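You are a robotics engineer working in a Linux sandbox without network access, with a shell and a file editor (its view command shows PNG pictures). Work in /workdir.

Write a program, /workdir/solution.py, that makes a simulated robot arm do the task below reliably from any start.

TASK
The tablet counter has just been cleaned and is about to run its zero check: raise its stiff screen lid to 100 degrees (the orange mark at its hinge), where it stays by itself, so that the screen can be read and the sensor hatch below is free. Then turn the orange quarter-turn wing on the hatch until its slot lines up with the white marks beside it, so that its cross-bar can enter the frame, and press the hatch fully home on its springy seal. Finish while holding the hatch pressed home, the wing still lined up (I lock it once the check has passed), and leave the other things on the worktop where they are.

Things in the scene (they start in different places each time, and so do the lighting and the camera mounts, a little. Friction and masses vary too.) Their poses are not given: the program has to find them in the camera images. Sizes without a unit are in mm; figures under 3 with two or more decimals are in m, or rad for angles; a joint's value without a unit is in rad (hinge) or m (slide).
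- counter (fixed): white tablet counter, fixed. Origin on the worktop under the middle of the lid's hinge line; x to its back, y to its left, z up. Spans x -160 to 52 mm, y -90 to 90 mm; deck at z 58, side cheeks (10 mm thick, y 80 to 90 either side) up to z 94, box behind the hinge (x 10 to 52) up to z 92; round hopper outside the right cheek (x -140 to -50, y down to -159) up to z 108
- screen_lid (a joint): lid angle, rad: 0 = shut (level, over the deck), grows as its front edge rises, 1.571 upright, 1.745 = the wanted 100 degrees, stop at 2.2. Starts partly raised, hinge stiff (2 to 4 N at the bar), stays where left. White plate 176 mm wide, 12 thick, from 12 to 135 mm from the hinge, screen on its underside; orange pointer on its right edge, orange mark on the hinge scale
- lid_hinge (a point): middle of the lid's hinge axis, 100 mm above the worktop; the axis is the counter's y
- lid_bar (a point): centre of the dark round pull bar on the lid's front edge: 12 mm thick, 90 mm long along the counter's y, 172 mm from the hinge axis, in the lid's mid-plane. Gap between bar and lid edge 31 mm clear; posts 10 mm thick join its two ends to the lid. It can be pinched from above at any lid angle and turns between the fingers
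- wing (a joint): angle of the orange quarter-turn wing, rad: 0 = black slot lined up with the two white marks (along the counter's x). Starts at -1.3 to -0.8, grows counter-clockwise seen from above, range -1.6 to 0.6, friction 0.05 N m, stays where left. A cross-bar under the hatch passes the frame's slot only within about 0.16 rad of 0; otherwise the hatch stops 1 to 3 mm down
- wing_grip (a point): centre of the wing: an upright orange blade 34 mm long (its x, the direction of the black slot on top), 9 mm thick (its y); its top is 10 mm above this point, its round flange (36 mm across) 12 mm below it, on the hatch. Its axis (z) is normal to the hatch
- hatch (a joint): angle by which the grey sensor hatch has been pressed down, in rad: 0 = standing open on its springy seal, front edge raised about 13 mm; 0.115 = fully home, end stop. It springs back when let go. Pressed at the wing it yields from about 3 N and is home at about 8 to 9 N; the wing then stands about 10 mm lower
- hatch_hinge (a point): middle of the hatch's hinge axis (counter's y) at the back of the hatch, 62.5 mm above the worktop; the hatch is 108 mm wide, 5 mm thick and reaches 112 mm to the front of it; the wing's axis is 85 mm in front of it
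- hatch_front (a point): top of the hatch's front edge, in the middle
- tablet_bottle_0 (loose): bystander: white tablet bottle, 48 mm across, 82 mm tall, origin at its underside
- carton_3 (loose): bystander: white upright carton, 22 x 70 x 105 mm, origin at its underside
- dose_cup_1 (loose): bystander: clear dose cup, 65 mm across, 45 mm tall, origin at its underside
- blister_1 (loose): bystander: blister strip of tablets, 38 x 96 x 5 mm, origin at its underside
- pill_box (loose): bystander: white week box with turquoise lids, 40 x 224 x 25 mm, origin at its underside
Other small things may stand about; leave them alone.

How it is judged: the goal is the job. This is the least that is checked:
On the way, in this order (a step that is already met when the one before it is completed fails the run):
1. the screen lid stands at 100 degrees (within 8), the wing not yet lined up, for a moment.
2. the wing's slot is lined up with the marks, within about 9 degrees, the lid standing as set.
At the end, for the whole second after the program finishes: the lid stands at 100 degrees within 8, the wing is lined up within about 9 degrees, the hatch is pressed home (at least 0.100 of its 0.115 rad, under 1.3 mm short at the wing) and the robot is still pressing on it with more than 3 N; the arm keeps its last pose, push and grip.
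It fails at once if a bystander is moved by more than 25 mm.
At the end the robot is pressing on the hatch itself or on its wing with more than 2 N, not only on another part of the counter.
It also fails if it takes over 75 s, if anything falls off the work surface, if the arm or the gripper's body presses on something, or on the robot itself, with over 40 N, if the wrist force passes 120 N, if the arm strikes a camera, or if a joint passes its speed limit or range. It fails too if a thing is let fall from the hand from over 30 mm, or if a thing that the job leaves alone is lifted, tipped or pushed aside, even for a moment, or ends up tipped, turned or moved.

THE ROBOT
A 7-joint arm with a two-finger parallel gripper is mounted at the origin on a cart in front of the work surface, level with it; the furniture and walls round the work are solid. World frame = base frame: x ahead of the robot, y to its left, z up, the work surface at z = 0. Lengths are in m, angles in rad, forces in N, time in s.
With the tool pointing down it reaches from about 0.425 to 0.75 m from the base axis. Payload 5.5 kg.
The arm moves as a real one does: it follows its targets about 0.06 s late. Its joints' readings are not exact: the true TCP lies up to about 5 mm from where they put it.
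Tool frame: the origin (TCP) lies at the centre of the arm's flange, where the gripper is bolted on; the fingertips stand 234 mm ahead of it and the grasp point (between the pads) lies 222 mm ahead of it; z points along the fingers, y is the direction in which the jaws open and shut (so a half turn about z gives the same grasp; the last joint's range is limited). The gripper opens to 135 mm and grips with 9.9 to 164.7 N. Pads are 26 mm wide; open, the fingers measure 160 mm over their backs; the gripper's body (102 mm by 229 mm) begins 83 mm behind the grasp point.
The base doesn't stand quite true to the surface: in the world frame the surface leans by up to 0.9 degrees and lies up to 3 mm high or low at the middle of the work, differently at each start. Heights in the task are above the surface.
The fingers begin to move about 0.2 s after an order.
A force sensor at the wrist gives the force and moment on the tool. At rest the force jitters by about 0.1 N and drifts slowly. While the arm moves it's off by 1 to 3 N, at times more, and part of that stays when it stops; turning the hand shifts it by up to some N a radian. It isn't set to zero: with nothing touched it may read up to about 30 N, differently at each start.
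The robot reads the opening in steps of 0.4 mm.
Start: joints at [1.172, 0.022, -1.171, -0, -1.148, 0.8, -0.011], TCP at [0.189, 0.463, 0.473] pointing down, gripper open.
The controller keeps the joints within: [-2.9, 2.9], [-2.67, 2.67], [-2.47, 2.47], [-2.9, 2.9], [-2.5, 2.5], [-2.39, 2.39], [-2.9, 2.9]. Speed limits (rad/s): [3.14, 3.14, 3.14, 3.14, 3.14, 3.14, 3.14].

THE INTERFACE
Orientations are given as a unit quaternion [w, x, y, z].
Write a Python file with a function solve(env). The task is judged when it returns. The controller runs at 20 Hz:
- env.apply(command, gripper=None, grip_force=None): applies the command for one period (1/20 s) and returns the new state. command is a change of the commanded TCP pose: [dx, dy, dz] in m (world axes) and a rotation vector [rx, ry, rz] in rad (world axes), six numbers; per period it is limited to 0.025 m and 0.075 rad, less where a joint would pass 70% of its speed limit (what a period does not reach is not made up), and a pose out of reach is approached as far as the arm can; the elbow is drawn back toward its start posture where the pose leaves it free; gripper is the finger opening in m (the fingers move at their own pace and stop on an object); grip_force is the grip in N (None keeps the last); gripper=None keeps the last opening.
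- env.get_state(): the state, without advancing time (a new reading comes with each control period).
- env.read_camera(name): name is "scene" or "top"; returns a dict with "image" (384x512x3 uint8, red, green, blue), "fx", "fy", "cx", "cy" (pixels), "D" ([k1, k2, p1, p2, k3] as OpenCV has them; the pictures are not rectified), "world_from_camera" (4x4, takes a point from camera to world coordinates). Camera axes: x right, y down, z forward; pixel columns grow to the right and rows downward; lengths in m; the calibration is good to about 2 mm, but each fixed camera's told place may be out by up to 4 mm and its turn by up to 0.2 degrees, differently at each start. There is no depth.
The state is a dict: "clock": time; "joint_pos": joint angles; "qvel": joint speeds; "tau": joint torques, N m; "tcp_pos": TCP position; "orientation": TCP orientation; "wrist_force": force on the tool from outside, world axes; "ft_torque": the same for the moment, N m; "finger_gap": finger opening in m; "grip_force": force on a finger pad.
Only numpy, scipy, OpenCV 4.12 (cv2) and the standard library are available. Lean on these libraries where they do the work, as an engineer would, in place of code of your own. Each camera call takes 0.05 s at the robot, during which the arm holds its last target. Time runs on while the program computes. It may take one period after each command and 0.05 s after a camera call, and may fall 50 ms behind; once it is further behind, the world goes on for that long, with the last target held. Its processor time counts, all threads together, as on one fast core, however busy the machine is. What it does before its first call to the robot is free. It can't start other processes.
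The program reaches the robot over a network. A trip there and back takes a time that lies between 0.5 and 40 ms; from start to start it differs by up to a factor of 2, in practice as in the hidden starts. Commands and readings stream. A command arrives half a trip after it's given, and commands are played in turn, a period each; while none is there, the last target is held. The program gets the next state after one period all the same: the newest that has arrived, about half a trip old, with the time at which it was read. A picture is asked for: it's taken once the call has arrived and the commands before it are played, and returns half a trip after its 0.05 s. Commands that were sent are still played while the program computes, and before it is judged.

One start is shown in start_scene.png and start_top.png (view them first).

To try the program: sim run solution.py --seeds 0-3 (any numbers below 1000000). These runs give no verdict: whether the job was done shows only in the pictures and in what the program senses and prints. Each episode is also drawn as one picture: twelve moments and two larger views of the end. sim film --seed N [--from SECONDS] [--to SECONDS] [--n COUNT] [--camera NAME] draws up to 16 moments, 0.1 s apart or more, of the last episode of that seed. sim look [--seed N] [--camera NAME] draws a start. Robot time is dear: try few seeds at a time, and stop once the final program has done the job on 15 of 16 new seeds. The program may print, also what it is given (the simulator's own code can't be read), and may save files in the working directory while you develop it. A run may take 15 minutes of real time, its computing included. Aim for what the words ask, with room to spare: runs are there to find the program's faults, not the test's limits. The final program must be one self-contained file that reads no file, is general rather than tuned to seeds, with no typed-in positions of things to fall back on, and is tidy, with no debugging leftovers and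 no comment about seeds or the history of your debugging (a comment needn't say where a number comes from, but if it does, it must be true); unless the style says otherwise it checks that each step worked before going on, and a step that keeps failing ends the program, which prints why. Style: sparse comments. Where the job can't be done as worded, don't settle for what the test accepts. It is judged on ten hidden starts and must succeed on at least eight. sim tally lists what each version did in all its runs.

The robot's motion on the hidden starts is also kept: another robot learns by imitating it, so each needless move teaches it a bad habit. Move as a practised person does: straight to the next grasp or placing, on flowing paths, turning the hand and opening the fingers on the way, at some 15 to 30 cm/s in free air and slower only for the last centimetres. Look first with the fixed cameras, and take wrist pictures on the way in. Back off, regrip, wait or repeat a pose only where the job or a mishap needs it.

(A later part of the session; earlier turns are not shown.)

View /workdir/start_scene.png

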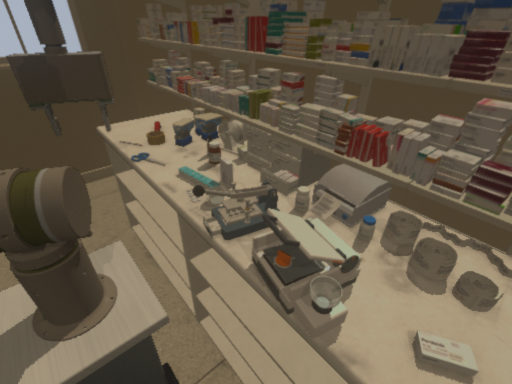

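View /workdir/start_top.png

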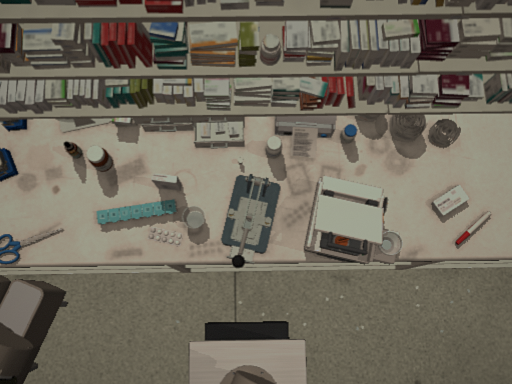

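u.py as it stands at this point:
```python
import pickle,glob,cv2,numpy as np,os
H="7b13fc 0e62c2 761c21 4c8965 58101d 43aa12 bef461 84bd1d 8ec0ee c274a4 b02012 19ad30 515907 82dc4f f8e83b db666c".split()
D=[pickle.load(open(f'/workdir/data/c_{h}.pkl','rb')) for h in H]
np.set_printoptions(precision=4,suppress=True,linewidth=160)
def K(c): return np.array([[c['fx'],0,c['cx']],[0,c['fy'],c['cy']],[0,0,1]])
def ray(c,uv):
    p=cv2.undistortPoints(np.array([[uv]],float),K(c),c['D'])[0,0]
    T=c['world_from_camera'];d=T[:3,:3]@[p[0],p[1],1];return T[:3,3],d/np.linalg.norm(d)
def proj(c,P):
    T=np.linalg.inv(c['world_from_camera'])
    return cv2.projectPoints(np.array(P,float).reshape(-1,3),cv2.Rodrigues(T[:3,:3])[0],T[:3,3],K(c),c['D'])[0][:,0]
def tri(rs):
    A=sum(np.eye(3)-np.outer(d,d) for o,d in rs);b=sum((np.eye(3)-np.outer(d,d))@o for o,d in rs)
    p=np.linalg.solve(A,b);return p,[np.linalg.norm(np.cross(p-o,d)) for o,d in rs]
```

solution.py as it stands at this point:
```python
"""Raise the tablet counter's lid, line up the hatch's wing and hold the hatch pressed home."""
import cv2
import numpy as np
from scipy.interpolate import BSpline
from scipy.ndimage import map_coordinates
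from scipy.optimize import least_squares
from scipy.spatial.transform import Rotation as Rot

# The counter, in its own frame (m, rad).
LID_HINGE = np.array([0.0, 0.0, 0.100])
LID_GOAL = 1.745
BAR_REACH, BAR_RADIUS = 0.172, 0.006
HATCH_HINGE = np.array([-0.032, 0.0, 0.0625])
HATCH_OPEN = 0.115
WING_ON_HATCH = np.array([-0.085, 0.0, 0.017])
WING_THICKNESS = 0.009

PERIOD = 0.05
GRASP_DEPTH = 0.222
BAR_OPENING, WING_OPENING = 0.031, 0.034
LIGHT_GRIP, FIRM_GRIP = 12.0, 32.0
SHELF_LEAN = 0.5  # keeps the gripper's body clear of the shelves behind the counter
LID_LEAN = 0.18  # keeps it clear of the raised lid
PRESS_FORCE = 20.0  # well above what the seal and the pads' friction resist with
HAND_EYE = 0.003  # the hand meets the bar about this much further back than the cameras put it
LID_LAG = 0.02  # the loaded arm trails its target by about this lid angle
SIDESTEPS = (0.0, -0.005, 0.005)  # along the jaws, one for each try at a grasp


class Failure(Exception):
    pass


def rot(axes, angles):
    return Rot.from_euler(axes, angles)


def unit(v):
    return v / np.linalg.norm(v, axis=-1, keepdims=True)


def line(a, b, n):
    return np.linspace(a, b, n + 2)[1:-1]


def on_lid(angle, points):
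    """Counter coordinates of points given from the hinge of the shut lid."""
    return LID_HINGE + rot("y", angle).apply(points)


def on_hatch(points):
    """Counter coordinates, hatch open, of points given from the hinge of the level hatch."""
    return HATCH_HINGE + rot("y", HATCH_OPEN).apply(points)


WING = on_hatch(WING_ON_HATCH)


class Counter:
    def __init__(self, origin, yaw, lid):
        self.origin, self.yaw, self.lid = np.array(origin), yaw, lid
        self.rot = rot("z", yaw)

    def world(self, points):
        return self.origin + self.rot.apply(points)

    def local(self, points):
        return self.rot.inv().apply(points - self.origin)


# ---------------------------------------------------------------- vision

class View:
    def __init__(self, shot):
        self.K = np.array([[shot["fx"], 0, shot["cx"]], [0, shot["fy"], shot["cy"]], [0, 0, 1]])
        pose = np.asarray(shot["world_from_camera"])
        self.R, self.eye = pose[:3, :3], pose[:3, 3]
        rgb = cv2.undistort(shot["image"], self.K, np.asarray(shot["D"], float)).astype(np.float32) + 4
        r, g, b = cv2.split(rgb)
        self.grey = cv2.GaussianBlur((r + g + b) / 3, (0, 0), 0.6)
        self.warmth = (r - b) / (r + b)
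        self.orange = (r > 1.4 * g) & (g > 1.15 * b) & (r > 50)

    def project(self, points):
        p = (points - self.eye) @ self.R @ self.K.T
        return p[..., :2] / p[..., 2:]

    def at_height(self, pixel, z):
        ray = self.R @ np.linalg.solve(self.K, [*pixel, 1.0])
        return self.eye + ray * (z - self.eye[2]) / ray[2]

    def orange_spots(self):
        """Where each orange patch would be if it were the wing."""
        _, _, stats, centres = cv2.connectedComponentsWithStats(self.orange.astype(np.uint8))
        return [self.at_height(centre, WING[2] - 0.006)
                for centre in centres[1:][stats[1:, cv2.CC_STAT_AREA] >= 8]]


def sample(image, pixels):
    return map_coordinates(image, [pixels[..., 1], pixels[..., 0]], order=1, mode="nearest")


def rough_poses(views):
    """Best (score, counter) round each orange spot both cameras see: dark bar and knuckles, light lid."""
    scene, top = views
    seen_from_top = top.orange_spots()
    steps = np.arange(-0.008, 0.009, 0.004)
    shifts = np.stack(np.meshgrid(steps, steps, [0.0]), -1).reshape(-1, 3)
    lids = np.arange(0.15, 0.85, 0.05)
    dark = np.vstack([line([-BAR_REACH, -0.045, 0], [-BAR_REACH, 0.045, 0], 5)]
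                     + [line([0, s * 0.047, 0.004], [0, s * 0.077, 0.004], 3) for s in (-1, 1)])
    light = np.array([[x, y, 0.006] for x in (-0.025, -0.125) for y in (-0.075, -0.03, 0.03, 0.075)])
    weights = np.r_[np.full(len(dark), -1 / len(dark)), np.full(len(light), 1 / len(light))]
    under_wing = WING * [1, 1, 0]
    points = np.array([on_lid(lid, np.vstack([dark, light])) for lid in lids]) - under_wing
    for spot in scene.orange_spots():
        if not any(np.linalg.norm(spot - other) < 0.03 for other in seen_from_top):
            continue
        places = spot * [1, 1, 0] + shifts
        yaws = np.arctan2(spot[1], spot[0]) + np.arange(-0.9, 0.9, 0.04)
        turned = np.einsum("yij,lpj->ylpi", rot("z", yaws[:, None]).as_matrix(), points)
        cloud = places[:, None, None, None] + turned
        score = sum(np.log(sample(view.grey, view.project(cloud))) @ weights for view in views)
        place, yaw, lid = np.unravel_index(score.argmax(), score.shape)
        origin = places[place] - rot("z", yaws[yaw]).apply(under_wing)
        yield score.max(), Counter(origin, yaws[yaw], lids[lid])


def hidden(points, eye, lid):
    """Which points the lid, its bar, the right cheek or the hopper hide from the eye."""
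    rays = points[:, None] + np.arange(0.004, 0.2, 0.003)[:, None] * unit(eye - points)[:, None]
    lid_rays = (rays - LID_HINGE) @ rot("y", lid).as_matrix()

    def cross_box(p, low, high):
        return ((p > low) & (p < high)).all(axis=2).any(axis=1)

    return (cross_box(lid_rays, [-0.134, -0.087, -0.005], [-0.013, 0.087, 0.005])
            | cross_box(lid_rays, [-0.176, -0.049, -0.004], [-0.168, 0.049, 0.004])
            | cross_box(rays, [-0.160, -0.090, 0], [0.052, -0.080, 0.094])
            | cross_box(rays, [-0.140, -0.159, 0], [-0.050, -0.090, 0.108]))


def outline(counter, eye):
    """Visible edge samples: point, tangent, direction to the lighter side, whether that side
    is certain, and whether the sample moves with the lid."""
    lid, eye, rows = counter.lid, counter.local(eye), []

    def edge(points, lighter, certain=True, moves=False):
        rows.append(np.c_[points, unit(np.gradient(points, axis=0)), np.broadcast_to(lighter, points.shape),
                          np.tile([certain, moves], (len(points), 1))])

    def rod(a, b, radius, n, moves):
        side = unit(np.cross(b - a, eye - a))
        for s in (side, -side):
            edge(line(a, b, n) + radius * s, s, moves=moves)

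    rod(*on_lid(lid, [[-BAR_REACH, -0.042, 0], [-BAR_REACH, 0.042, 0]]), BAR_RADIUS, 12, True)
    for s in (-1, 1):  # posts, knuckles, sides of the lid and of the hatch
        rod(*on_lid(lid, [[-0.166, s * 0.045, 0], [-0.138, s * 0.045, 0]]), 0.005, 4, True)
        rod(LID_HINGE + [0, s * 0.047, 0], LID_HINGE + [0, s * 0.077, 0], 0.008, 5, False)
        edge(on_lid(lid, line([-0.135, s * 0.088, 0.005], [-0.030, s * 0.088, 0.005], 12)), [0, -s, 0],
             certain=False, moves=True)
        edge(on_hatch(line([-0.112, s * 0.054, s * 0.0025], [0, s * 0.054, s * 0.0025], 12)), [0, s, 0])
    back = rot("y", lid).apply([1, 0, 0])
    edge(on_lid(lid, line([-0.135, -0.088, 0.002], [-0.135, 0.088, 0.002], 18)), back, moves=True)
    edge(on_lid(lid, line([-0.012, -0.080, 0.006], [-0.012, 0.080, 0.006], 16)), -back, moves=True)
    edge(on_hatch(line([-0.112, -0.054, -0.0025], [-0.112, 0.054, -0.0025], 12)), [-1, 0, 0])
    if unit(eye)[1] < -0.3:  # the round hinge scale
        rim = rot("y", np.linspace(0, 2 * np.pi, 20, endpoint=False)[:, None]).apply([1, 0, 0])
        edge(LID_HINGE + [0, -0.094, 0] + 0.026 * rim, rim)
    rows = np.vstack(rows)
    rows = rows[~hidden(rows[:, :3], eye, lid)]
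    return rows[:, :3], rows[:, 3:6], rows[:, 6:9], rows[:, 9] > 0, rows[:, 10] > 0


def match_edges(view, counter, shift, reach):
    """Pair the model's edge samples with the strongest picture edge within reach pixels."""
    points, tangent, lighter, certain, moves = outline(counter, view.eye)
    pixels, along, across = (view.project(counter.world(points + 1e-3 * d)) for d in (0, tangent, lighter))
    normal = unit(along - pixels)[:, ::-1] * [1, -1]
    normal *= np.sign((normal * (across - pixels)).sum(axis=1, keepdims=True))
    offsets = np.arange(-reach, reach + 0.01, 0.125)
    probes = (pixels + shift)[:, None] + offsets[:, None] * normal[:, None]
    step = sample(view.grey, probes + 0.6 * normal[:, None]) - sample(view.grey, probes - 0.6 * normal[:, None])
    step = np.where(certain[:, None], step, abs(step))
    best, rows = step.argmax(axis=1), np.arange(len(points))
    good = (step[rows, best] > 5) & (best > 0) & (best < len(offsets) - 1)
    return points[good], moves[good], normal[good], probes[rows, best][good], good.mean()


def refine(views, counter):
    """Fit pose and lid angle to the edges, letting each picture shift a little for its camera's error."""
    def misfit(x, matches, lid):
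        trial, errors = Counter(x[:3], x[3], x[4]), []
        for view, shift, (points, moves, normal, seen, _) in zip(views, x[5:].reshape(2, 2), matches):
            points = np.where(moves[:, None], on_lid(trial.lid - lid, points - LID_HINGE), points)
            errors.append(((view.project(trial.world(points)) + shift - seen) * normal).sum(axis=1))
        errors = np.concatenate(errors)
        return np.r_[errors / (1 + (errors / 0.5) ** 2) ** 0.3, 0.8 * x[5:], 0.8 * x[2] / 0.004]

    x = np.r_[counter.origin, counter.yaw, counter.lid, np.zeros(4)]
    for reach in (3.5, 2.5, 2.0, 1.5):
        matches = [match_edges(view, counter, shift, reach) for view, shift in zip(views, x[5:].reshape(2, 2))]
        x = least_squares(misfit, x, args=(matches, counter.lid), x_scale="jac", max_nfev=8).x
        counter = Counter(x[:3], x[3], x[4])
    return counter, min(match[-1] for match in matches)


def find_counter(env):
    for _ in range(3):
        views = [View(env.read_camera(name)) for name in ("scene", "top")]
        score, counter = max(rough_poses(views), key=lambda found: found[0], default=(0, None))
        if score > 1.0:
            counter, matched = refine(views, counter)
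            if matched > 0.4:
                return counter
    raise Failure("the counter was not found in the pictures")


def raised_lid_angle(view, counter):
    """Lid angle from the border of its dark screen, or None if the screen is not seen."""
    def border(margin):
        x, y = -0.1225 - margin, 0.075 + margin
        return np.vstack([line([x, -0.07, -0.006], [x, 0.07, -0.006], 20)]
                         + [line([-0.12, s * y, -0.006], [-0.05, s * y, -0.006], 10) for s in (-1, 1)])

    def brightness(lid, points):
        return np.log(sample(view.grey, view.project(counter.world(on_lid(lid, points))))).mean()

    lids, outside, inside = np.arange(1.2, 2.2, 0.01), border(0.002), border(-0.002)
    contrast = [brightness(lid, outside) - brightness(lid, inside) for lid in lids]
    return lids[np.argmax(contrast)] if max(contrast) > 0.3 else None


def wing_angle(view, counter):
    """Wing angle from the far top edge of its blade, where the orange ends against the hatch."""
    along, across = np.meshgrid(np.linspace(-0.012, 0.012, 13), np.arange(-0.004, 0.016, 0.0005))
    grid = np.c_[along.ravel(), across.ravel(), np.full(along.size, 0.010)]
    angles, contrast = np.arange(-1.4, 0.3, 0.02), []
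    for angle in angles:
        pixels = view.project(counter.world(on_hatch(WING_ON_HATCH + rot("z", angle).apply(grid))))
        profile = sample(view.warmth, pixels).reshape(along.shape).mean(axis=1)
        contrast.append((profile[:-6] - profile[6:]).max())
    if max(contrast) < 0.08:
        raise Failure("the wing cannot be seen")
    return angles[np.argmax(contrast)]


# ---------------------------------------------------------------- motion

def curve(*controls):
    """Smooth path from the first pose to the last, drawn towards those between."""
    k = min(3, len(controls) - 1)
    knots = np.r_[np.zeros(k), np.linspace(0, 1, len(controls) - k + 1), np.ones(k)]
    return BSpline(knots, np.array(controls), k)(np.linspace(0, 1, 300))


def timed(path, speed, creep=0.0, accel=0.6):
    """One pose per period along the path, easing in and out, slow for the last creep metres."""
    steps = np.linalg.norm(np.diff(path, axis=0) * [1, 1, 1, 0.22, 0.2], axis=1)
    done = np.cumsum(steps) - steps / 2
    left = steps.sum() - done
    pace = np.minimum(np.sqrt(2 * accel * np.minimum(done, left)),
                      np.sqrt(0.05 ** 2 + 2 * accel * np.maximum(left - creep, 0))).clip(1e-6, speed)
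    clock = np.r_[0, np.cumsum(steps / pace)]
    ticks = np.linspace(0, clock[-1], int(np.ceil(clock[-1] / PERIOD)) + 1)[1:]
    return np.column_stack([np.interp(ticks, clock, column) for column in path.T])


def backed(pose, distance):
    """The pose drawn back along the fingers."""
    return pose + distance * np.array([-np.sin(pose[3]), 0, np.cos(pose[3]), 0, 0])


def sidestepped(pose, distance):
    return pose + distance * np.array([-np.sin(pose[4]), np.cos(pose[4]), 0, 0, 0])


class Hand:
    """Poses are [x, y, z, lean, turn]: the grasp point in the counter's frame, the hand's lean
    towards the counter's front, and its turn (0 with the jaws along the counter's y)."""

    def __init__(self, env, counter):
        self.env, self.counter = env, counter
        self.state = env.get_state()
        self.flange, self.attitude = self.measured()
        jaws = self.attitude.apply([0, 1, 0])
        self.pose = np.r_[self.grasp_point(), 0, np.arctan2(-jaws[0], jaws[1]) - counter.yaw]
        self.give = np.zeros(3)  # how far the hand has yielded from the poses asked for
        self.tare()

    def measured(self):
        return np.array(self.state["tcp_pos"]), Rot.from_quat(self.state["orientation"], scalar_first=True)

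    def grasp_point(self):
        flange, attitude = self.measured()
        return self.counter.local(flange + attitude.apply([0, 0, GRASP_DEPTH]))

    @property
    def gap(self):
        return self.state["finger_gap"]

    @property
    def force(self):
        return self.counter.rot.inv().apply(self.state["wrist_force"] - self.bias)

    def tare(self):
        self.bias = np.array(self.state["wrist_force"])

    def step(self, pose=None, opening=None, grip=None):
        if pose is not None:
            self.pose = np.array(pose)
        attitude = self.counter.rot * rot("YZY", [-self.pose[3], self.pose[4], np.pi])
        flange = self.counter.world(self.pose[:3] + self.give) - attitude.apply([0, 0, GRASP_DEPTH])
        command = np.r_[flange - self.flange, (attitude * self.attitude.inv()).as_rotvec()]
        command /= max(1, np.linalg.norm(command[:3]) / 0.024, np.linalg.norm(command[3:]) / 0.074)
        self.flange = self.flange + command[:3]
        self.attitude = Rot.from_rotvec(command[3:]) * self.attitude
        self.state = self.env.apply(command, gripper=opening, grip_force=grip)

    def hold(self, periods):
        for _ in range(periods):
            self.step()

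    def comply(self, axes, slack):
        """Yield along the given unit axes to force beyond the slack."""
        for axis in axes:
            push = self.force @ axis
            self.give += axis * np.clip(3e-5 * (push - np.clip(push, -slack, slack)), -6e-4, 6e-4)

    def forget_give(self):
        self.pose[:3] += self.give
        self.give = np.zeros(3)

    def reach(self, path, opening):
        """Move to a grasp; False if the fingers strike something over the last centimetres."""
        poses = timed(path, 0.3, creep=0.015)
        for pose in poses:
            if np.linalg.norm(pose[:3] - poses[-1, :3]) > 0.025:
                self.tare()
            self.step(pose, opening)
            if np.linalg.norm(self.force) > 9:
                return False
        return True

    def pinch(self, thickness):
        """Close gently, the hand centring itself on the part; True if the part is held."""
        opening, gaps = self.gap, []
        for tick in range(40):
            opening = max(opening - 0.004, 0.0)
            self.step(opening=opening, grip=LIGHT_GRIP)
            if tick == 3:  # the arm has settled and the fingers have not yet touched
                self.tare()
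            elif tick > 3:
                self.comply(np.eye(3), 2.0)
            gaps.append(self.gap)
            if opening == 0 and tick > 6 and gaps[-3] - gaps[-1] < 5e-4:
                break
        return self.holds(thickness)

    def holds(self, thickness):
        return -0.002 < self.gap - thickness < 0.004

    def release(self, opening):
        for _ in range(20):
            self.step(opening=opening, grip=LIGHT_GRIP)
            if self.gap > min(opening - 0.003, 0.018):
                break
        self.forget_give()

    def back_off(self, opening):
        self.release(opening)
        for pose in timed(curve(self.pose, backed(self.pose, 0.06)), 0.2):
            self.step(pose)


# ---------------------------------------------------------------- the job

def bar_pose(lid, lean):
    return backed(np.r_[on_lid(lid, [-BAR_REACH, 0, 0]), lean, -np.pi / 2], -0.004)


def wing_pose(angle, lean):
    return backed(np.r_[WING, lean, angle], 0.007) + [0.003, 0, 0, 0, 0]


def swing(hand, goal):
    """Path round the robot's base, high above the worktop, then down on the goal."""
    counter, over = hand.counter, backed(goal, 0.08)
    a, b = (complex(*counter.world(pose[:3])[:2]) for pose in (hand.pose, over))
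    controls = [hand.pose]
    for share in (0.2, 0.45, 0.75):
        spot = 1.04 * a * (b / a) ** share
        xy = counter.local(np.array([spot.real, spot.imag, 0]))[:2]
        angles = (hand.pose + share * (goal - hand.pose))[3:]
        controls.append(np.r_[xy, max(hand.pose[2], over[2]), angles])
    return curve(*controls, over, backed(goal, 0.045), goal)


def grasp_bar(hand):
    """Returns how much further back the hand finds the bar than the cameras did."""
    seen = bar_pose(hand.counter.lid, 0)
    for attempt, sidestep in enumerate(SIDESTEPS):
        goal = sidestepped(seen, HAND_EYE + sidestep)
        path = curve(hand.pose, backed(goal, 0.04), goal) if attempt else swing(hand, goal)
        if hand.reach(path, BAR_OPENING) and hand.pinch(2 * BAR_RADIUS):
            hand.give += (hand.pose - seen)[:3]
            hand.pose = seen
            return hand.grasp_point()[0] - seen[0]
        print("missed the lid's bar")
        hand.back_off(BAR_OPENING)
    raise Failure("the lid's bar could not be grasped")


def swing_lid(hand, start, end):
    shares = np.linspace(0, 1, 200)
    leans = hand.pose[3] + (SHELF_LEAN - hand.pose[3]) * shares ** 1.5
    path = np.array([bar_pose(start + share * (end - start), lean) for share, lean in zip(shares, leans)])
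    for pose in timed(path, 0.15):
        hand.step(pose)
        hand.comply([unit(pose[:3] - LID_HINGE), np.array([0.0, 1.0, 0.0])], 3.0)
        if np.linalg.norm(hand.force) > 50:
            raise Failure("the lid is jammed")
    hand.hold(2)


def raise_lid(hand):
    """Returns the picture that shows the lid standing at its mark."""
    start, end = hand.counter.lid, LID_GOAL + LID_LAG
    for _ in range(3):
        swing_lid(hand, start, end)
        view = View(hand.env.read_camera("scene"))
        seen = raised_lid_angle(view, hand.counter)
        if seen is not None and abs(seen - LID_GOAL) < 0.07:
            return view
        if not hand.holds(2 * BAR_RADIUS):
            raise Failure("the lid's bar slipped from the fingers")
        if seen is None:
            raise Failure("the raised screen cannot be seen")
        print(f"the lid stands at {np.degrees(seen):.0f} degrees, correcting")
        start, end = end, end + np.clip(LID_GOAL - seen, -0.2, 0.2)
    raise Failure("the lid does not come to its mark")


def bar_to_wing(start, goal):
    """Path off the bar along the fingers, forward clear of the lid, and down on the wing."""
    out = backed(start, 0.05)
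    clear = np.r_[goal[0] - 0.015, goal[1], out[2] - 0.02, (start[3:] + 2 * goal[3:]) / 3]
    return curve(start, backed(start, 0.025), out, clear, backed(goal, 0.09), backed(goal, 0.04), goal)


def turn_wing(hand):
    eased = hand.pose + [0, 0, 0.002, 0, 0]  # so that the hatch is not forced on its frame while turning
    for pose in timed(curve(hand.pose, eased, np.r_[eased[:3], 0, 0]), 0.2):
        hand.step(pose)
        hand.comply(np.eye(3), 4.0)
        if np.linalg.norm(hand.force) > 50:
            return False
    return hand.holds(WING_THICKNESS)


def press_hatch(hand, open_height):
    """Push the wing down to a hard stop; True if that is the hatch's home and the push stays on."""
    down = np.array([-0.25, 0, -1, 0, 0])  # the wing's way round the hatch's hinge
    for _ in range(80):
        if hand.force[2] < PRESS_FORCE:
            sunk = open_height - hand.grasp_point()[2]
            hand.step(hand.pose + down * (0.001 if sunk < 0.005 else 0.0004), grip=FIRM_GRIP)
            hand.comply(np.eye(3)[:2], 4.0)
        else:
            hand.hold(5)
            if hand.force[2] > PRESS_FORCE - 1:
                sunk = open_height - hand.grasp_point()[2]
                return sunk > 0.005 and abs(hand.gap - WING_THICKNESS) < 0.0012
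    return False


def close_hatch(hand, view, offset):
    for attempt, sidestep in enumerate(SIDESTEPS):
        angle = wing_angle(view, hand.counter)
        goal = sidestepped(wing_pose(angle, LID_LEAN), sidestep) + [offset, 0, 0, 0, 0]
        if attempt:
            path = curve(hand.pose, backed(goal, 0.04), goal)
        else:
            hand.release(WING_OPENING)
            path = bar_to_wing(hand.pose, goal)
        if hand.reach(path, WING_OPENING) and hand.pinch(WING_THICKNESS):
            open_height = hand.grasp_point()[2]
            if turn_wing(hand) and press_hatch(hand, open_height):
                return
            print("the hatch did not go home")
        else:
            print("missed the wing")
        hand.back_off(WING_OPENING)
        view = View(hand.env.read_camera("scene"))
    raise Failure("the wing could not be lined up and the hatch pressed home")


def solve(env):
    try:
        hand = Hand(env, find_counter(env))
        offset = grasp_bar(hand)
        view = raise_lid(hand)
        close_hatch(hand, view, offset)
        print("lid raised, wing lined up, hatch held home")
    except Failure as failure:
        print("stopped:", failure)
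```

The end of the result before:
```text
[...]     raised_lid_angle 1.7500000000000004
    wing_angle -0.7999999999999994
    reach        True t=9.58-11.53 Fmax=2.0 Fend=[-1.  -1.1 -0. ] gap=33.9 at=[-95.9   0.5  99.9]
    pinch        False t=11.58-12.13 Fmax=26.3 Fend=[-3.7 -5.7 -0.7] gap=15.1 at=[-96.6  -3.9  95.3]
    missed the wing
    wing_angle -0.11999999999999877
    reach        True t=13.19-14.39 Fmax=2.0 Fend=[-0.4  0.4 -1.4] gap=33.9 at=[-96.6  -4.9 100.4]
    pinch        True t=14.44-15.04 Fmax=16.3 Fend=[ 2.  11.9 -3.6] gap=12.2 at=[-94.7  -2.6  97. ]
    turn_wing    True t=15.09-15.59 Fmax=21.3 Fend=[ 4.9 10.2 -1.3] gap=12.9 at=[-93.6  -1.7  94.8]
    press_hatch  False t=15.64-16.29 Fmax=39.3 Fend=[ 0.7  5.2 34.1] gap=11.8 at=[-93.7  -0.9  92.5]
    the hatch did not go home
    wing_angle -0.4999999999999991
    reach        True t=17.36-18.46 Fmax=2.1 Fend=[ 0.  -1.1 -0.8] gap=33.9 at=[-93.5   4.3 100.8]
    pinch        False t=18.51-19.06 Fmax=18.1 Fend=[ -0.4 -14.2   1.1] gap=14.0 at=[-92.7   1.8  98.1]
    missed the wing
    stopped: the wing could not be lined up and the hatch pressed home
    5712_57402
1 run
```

```bash
cd /workdir; python3 - <<'E'
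from u import *
from solution import *
L,P=pickle.load(open('data/r_5712_57402.pkl','rb'))
c=Counter([0.5547,-0.273,-0.0028],-.475,.4);o=[]
for n,d in P[3:7]:
    v=View(d);a=wing_angle(v,c);ce=np.round(v.project(c.world(WING))).astype(int);w=30;S=8
    b=cv2.resize((255*(d['image'][ce[1]-w:ce[1]+w,ce[0]-w:ce[0]+w,::-1]/200.).clip(0,1)**.7).astype('uint8'),None,fx=S,fy=S,interpolation=cv2.INTER_CUBIC)
    px=v.project(c.world(on_hatch(rot('z',a).apply([[-.017,.0045,.01],[.017,.0045,.01]])+WING_ON_HATCH)))
    cv2.polylines(b,[np.int32((px-ce+w+.5)*S)],False,(255,0,0));o.append(b);print(a)
cv2.imwrite('z.png',cv2.hconcat(o))
E
```

View /workdir/z.png

```text
-0.7999999999999994
-0.11999999999999877
-0.4999999999999991
0.24000000000000155
```

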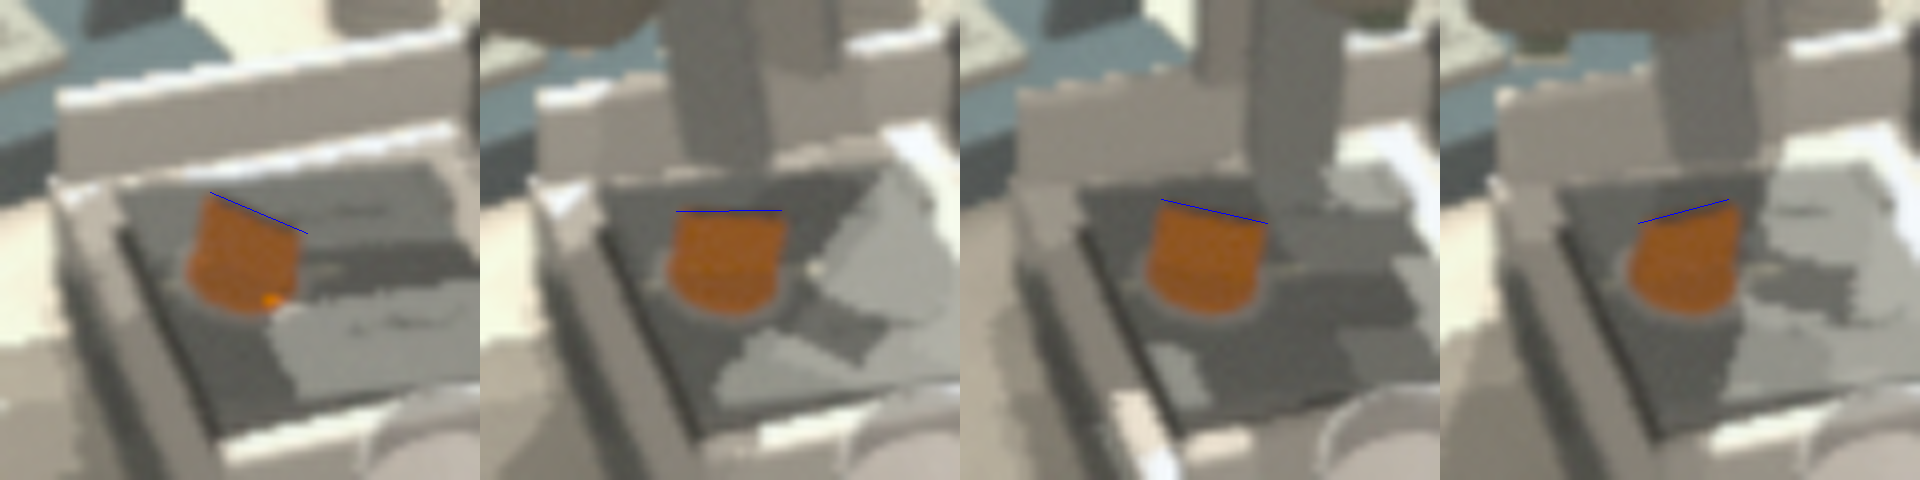

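```bash
cd /workdir; python3 - <<'E'
s=open('solution.py').read()
def R(a,b):
    global s
    assert s.count(a)==1,a
    s=s.replace(a,b)
R("SIDESTEPS = (0.0, -0.005, 0.005)  # along the jaws, one for each try at a grasp","SIDESTEPS = (0.0, -0.006, 0.006)  # along the counter's x, one for each try at a grasp")
R("""    return pose + distance * np.array([-np.sin(pose[4]), np.cos(pose[4]), 0, 0, 0])""","    return pose + [distance, 0, 0, 0, 0]")
R("sidestepped(wing_pose(angle, LID_LEAN), sidestep) + [offset, 0, 0, 0, 0]","sidestepped(wing_pose(angle), offset + sidestep)")
R("""def wing_pose(angle, lean):
    return backed(np.r_[WING, lean, angle], 0.007) + [0.003, 0, 0, 0, 0]""","""def wing_pose(angle):
    return sidestepped(backed(np.r_[WING, LID_LEAN, angle], 0.007), 0.002)""")
open('solution.py','w').write(s)
from u import *
from solution import *
for f in sorted(glob.glob('data/r_*')):
    L,P=pickle.load(open(f,'rb'))
    if len(P)!=4: continue
    it=iter(P)
    class E:
        read_camera=lambda s,n:next(it)[1]
    c=find_counter(E());print(f,[np.degrees(raised_lid_angle(View(p[1]),c) or 0).round(1) for p in P[2:]])
E
sim run solution.py --seeds 100-107 | grep -v -e drawn -e printed; sim run solution.py --seeds 108-115 | grep -v -e printed
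```

```text
data/r_5486_56587.pkl [np.float64(102.0), np.float64(102.0)]
data/r_6103_55373.pkl [np.float64(99.7), np.float64(0.0)]
data/r_6643_55635.pkl [np.float64(100.8), np.float64(100.8)]
data/r_6874_58015.pkl [np.float64(97.4), np.float64(97.4)]
data/r_7109_56568.pkl [np.float64(98.5), np.float64(98.0)]
data/r_7432_57709.pkl [np.float64(99.7), np.float64(99.7)]
data/r_7730_53874.pkl [np.float64(97.4), np.float64(96.8)]
data/r_8027_55305.pkl [np.float64(98.0), np.float64(98.0)]
data/r_8546_55526.pkl [np.float64(100.8), np.float64(100.8)]
data/r_9067_55048.pkl [np.float64(99.1), np.float64(99.1)]
data/r_9613_55444.pkl [np.float64(100.3), np.float64(100.3)]
data/r_9739_54794.pkl [np.float64(99.7), np.float64(0.0)]
seed 100: ran (14.06 s, 0.07 s of it while the program computed)
  peaks (forces smoothed over 0.04 s; joint_speed as a share of its limit): {'wrist_N': 26.61, 'joint_speed': 0.31}
    lid raised, wing lined up, hatch held home
seed 101: ran (14.1 s)
  peaks (forces smoothed over 0.04 s; joint_speed as a share of its limit): {'wrist_N': 33.82, 'joint_speed': 0.29}
    lid raised, wing lined up, hatch held home
seed 102: ran (14.15 s)
  peaks (forces smoothed over 0.04 s; joint_speed as a share of its limit): {'wrist_N': 26.93, 'joint_speed': 0.3}
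    lid raised, wing lined up, hatch held home
seed 103: ran (14.32 s, 0.07 s of it while the program computed)
  peaks (forces smoothed over 0.04 s; joint_speed as a share of its limit): {'wrist_N': 29.19, 'joint_speed': 0.28}
    lid raised, wing lined up, hatch held home
seed 104: ran (14.05 s, 0.14 s of it while the program computed)
  peaks (forces smoothed over 0.04 s; joint_speed as a share of its limit): {'wrist_N': 26.92, 'joint_speed': 0.3}
    lid raised, wing lined up, hatch held home
seed 105: ran (14.26 s, 0.16 s of it while the program computed)
  peaks (forces smoothed over 0.04 s; joint_speed as a share of its limit): {'wrist_N': 27.33, 'joint_speed': 0.3}
    lid raised, wing lined up, hatch held home
seed 106: ran (14.41 s, 0.11 s of it while the program computed)
  peaks (forces smoothed over 0.04 s; joint_speed as a share of its limit): {'wrist_N': 30.09, 'joint_speed': 0.29}
    lid raised, wing lined up, hatch held home
seed 107: ran (14.26 s, 0.07 s of it while the program computed)
  peaks (forces smoothed over 0.04 s; joint_speed as a share of its limit): {'wrist_N': 25.55, 'joint_speed': 0.29}
    lid raised, wing lined up, hatch held home
8 run
seed 108: ran (14.23 s)
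  peaks (forces smoothed over 0.04 s; joint_speed as a share of its limit): {'wrist_N': 28.39, 'joint_speed': 0.3}
    lid raised, wing lined up, hatch held home
seed 109: ran (13.98 s, 0.09 s of it while the program computed)
  peaks (forces smoothed over 0.04 s; joint_speed as a share of its limit): {'wrist_N': 27.27, 'joint_speed': 0.31}
    lid raised, wing lined up, hatch held home
seed 110: ran (14.17 s, 0.07 s of it while the program computed)
  peaks (forces smoothed over 0.04 s; joint_speed as a share of its limit): {'wrist_N': 27.07, 'joint_speed': 0.3}
    lid raised, wing lined up, hatch held home
seed 111: ran (14.32 s, 0.12 s of it while the program computed)
  peaks (forces smoothed over 0.04 s; joint_speed as a share of its limit): {'wrist_N': 26.8, 'joint_speed': 0.29}
    lid raised, wing lined up, hatch held home
seed 112: ran (14.16 s, 0.12 s of it while the program computed)
  peaks (forces smoothed over 0.04 s; joint_speed as a share of its limit): {'wrist_N': 28.9, 'joint_speed': 0.31}
    lid raised, wing lined up, hatch held home
seed 113: ran (14.42 s, 0.12 s of it while the program computed)
  peaks (forces smoothed over 0.04 s; joint_speed as a share of its limit): {'wrist_N': 27.98, 'joint_speed': 0.32}
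    lid raised, wing lined up, hatch held home
seed 114: ran (14.19 s, 0.05 s of it while the program computed)
  peaks (forces smoothed over 0.04 s; joint_speed as a share of its limit): {'wrist_N': 29.92, 'joint_speed': 0.29}
    lid raised, wing lined up, hatch held home
seed 115: ran (14.35 s, 0.05 s of it while the program computed)
  peaks (forces smoothed over 0.04 s; joint_speed as a share of its limit): {'wrist_N': 29.55, 'joint_speed': 0.29}
    lid raised, wing lined up, hatch held home
seed 108 drawn, picture: /workdir/pics/film_47_108.png
seed 109 drawn, picture: /workdir/pics/film_47_109.png
seed 110 drawn, picture: /workdir/pics/film_47_110.png
seed 111 drawn, picture: /workdir/pics/film_47_111.png
seed 112 drawn, picture: /workdir/pics/film_47_112.png
seed 113 drawn, picture: /workdir/pics/film_47_113.png
seed 114 drawn, picture: /workdir/pics/film_47_114.png
seed 115 drawn, picture: /workdir/pics/film_47_115.png
8 run
```

```bash
cd /workdir; python3 - <<'E'
import cv2,glob
o=[]
for s in range(100,116):
    im=cv2.imread(glob.glob(f'pics/film_*_{s}.png')[0])[835:1085,830:1110]
    o.append(cv2.resize((255*(im/200.).clip(0,1)**.75).astype('uint8'),None,fx=1.7,fy=1.7,interpolation=cv2.INTER_CUBIC))
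cv2.imwrite('z.png',cv2.vconcat([cv2.hconcat(o[i:i+4]) for i in range(0,16,4)]))
E
cp pics/film_*_101.png z2.png; sim tally; python3 -m pyflakes solution.py; sed -n '/the job/,$p' solution.py
```

View /workdir/z.png

View /workdir/z2.png

```text
version 1, cap.py: 4 runs, on seeds 0-3; peak wrist force 0 N, highest fall 0 mm, largest shift of a thing to be left alone 0 mm
version 2, cap.py: 12 runs, on seeds 4-15; peak wrist force 0 N, highest fall 0 mm, largest shift of a thing to be left alone 0 mm
version 3, dev.py: 1 runs, on seeds 0; peak wrist force 28 N, highest fall 0 mm, largest shift of a thing to be left alone 0 mm
version 4, dev.py: 4 runs, on seeds 0-3; peak wrist force 29 N, highest fall 0 mm, largest shift of a thing to be left alone 0 mm
version 5, dev.py: 6 runs, on seeds 4-9; peak wrist force 27 N, highest fall 0 mm, largest shift of a thing to be left alone 0 mm
version 6, dev.py: 3 runs, on seeds 10,12,15; peak wrist force 30 N, highest fall 0 mm, largest shift of a thing to be left alone 0 mm
version 7, fault.py: 1 runs, on seeds 7; peak wrist force 37 N, highest fall 0 mm, largest shift of a thing to be left alone 0 mm
version 8, solution.py as it stands: 16 runs, on seeds 100-115; peak wrist force 34 N, highest fall 0 mm, largest shift of a thing to be left alone 0 mm
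# ---------------------------------------------------------------- the job

def bar_pose(lid, lean):
    return backed(np.r_[on_lid(lid, [-BAR_REACH, 0, 0]), lean, -np.pi / 2], -0.004)


def wing_pose(angle):
    return sidestepped(backed(np.r_[WING, LID_LEAN, angle], 0.007), 0.002)


def swing(hand, goal):
    """Path round the robot's base, high above the worktop, then down on the goal."""
    counter, over = hand.counter, backed(goal, 0.08)
    a, b = (complex(*counter.world(pose[:3])[:2]) for pose in (hand.pose, over))
    controls = [hand.pose]
    for share in (0.2, 0.45, 0.75):
        spot = 1.04 * a * (b / a) ** share
        xy = counter.local(np.array([spot.real, spot.imag, 0]))[:2]
        angles = (hand.pose + share * (goal - hand.pose))[3:]
        controls.append(np.r_[xy, max(hand.pose[2], over[2]), angles])
    return curve(*controls, over, backed(goal, 0.045), goal)


def grasp_bar(hand):
    """Returns how much further back the hand finds the bar than the cameras did."""
    seen = bar_pose(hand.counter.lid, 0)
    for attempt, sidestep in enumerate(SIDESTEPS):
        goal = sidestepped(seen, HAND_EYE + sidestep)
        path = curve(hand.pose, backed(goal, 0.04), goal) if attempt else swing(hand, goal)
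        if hand.reach(path, BAR_OPENING) and hand.pinch(2 * BAR_RADIUS):
            hand.give += (hand.pose - seen)[:3]
            hand.pose = seen
            return hand.grasp_point()[0] - seen[0]
        print("missed the lid's bar")
        hand.back_off(BAR_OPENING)
    raise Failure("the lid's bar could not be grasped")


def swing_lid(hand, start, end):
    shares = np.linspace(0, 1, 200)
    leans = hand.pose[3] + (SHELF_LEAN - hand.pose[3]) * shares ** 1.5
    path = np.array([bar_pose(start + share * (end - start), lean) for share, lean in zip(shares, leans)])
    for pose in timed(path, 0.15):
        hand.step(pose)
        hand.comply([unit(pose[:3] - LID_HINGE), np.array([0.0, 1.0, 0.0])], 3.0)
        if np.linalg.norm(hand.force) > 50:
            raise Failure("the lid is jammed")
    hand.hold(2)


def raise_lid(hand):
    """Returns the picture that shows the lid standing at its mark."""
    start, end = hand.counter.lid, LID_GOAL + LID_LAG
    for _ in range(3):
        swing_lid(hand, start, end)
        view = View(hand.env.read_camera("scene"))
        seen = raised_lid_angle(view, hand.counter)
        if seen is not None and abs(seen - LID_GOAL) < 0.07:
            return view
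        if not hand.holds(2 * BAR_RADIUS):
            raise Failure("the lid's bar slipped from the fingers")
        if seen is None:
            raise Failure("the raised screen cannot be seen")
        print(f"the lid stands at {np.degrees(seen):.0f} degrees, correcting")
        start, end = end, end + np.clip(LID_GOAL - seen, -0.2, 0.2)
    raise Failure("the lid does not come to its mark")


def bar_to_wing(start, goal):
    """Path off the bar along the fingers, forward clear of the lid, and down on the wing."""
    out = backed(start, 0.05)
    clear = np.r_[goal[0] - 0.015, goal[1], out[2] - 0.02, (start[3:] + 2 * goal[3:]) / 3]
    return curve(start, backed(start, 0.025), out, clear, backed(goal, 0.09), backed(goal, 0.04), goal)


def turn_wing(hand):
    eased = hand.pose + [0, 0, 0.002, 0, 0]  # so that the hatch is not forced on its frame while turning
    for pose in timed(curve(hand.pose, eased, np.r_[eased[:3], 0, 0]), 0.2):
        hand.step(pose)
        hand.comply(np.eye(3), 4.0)
        if np.linalg.norm(hand.force) > 50:
            return False
    return hand.holds(WING_THICKNESS)


def press_hatch(hand, open_height):
    """Push the wing down to a hard stop; True if that is the hatch's home and the push stays on."""
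    down = np.array([-0.25, 0, -1, 0, 0])  # the wing's way round the hatch's hinge
    for _ in range(80):
        if hand.force[2] < PRESS_FORCE:
            sunk = open_height - hand.grasp_point()[2]
            hand.step(hand.pose + down * (0.001 if sunk < 0.005 else 0.0004), grip=FIRM_GRIP)
            hand.comply(np.eye(3)[:2], 4.0)
        else:
            hand.hold(5)
            if hand.force[2] > PRESS_FORCE - 1:
                sunk = open_height - hand.grasp_point()[2]
                return sunk > 0.005 and abs(hand.gap - WING_THICKNESS) < 0.0012
    return False


def close_hatch(hand, view, offset):
    for attempt, sidestep in enumerate(SIDESTEPS):
        angle = wing_angle(view, hand.counter)
        goal = sidestepped(wing_pose(angle), offset + sidestep)
        if attempt:
            path = curve(hand.pose, backed(goal, 0.04), goal)
        else:
            hand.release(WING_OPENING)
            path = bar_to_wing(hand.pose, goal)
        if hand.reach(path, WING_OPENING) and hand.pinch(WING_THICKNESS):
            open_height = hand.grasp_point()[2]
            if turn_wing(hand) and press_hatch(hand, open_height):
                return
            print("the hatch did not go home")
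        else:
            print("missed the wing")
        hand.back_off(WING_OPENING)
        view = View(hand.env.read_camera("scene"))
    raise Failure("the wing could not be lined up and the hatch pressed home")


def solve(env):
    try:
        hand = Hand(env, find_counter(env))
        offset = grasp_bar(hand)
        view = raise_lid(hand)
        close_hatch(hand, view, offset)
        print("lid raised, wing lined up, hatch held home")
    except Failure as failure:
        print("stopped:", failure)
```

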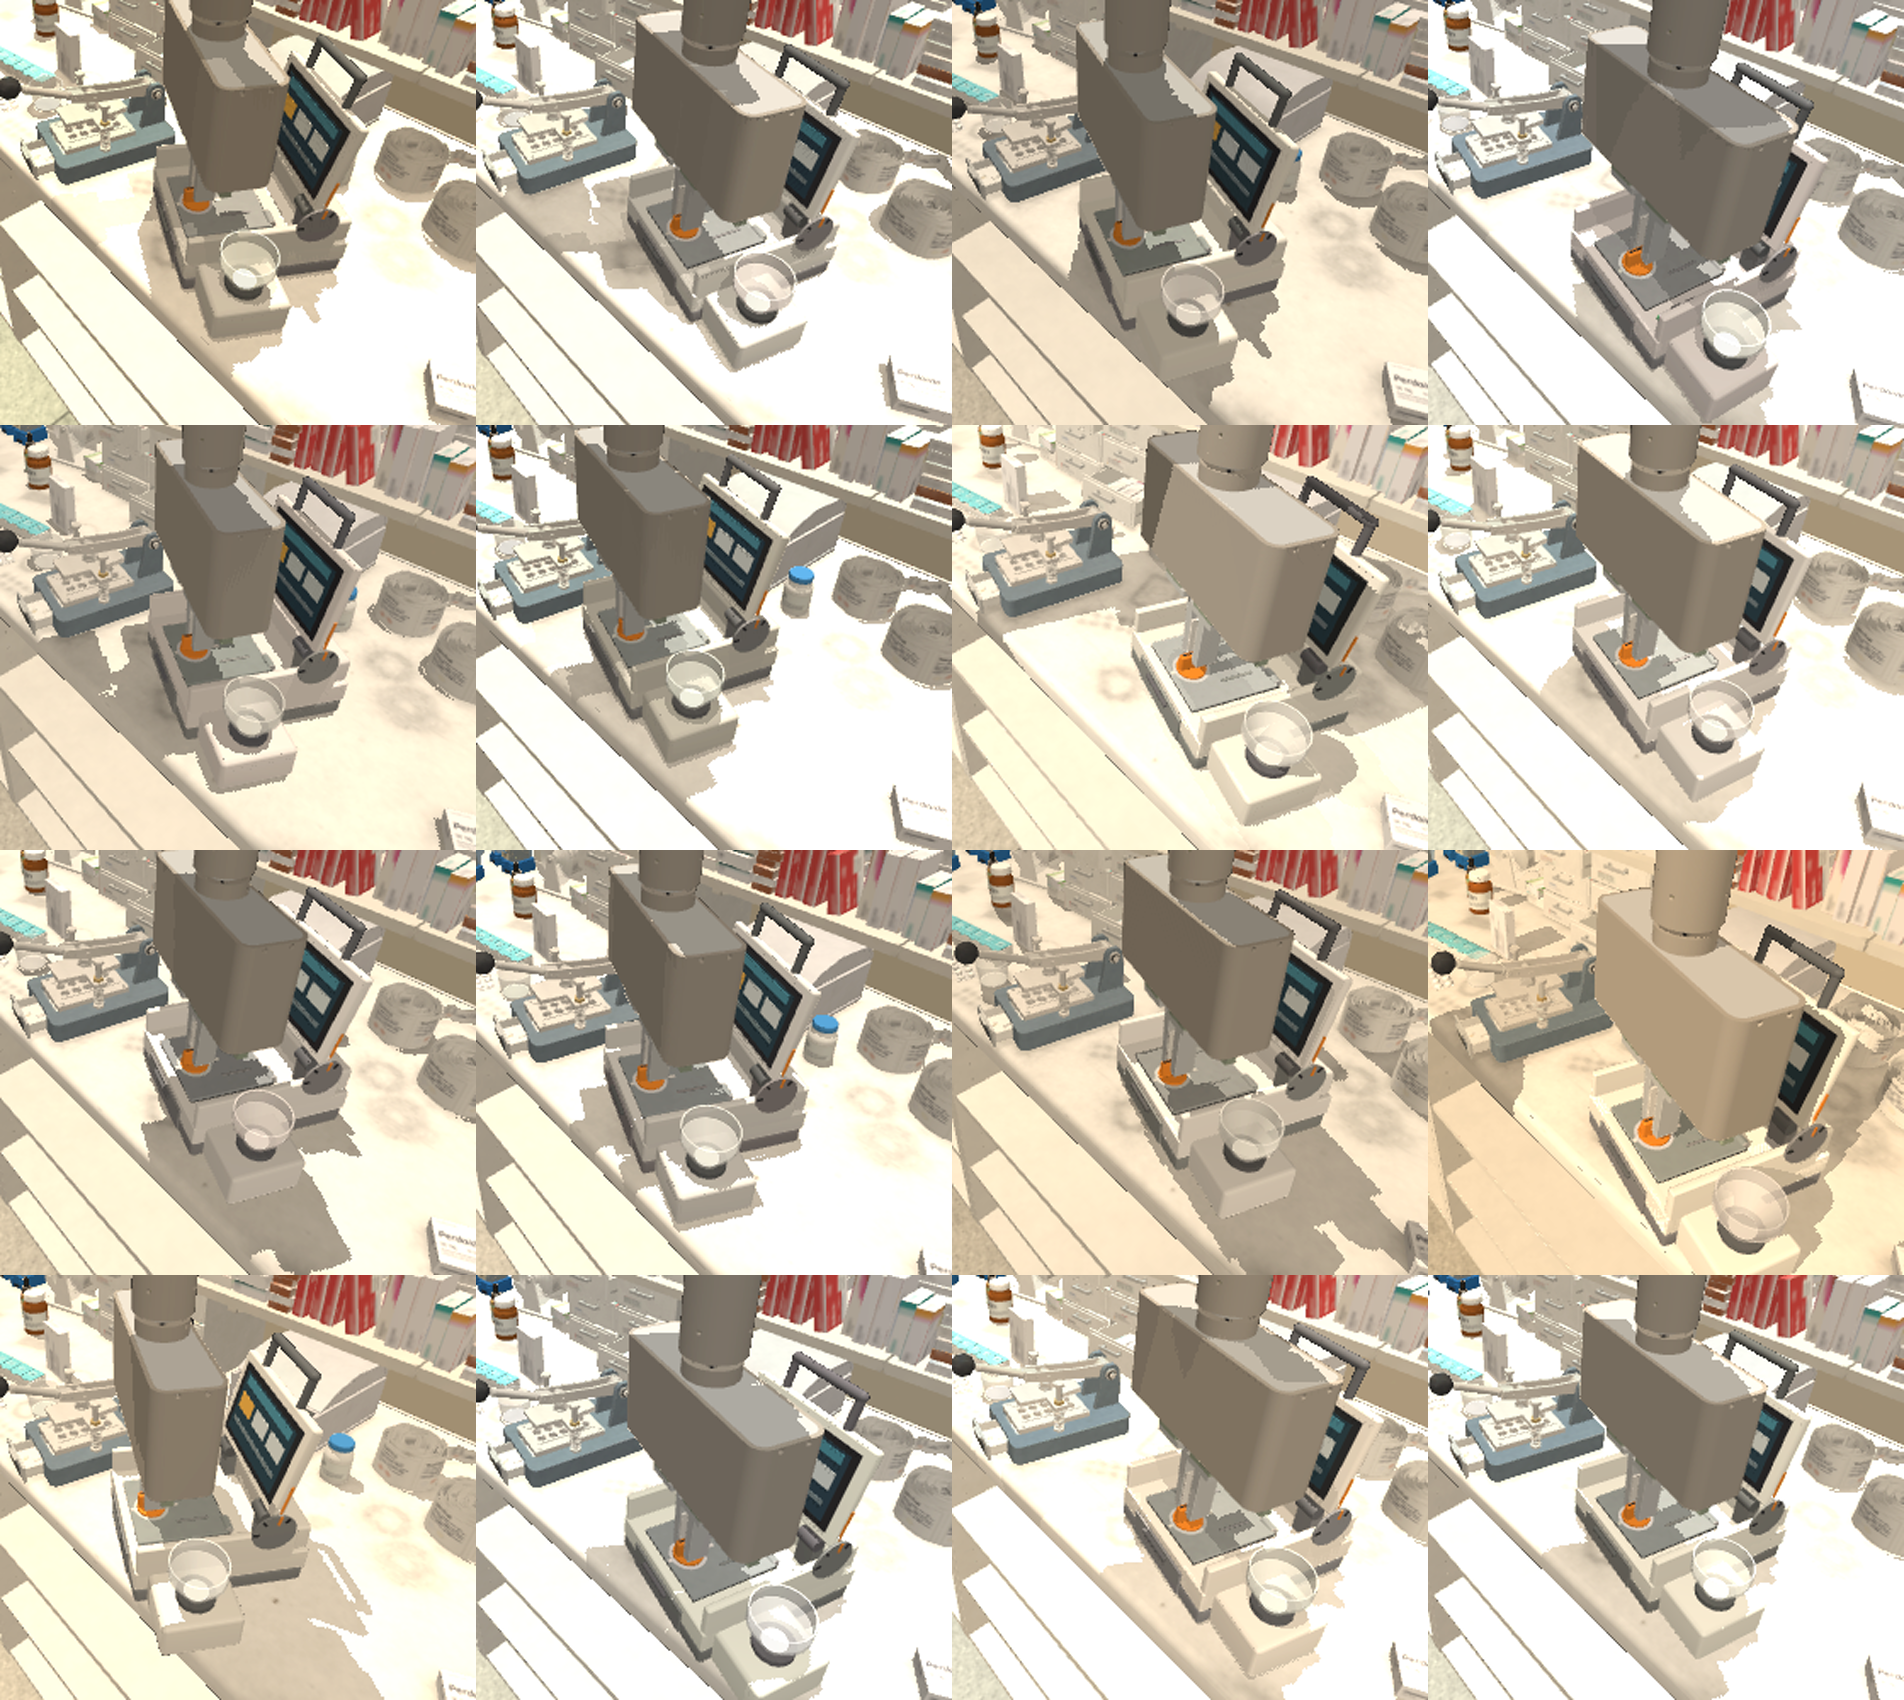

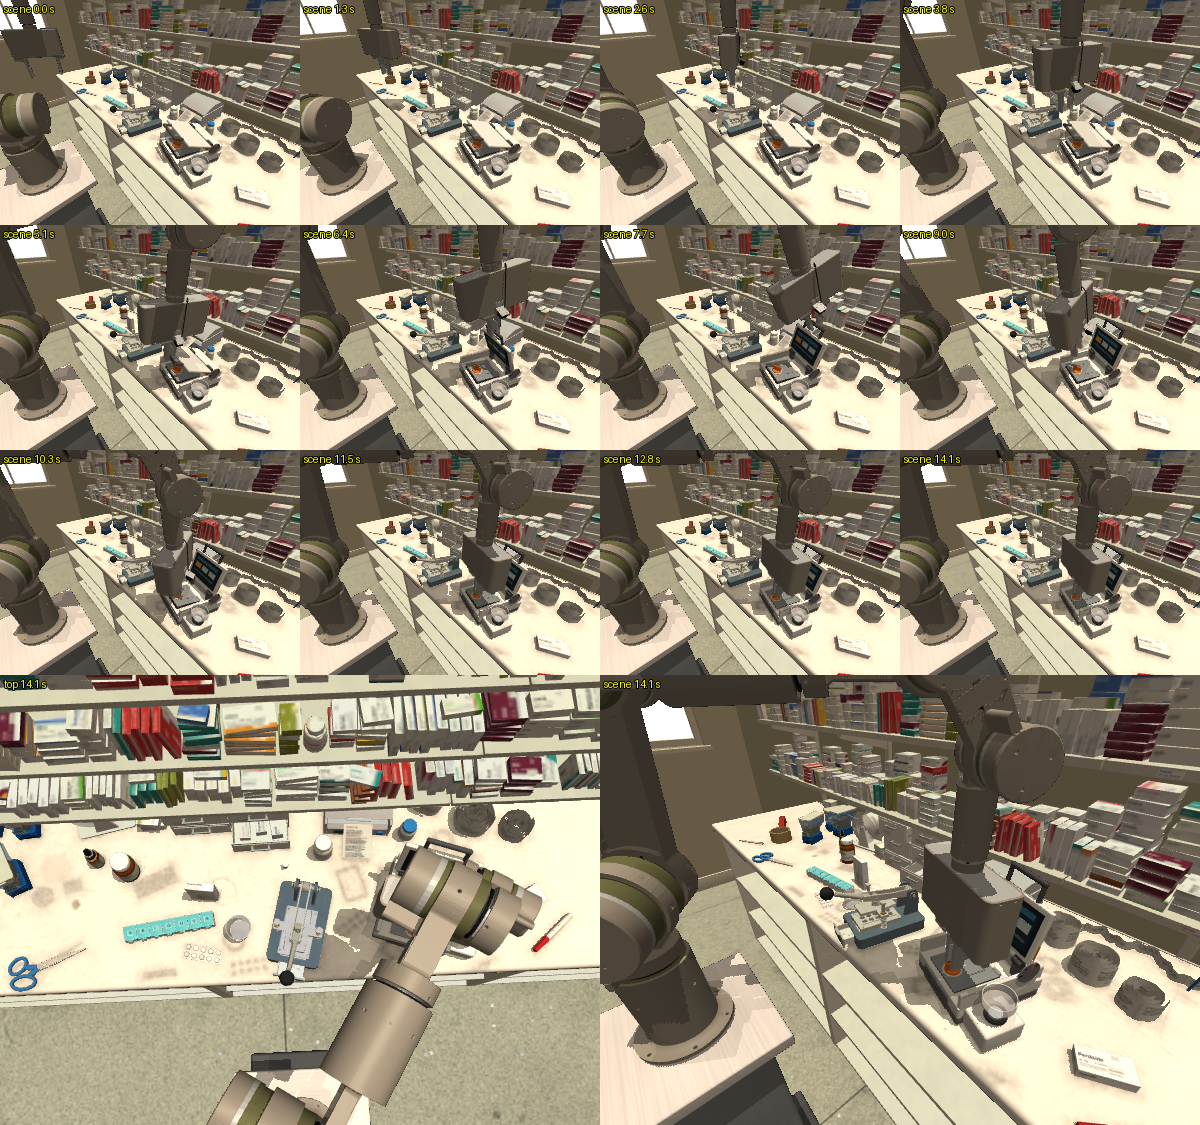

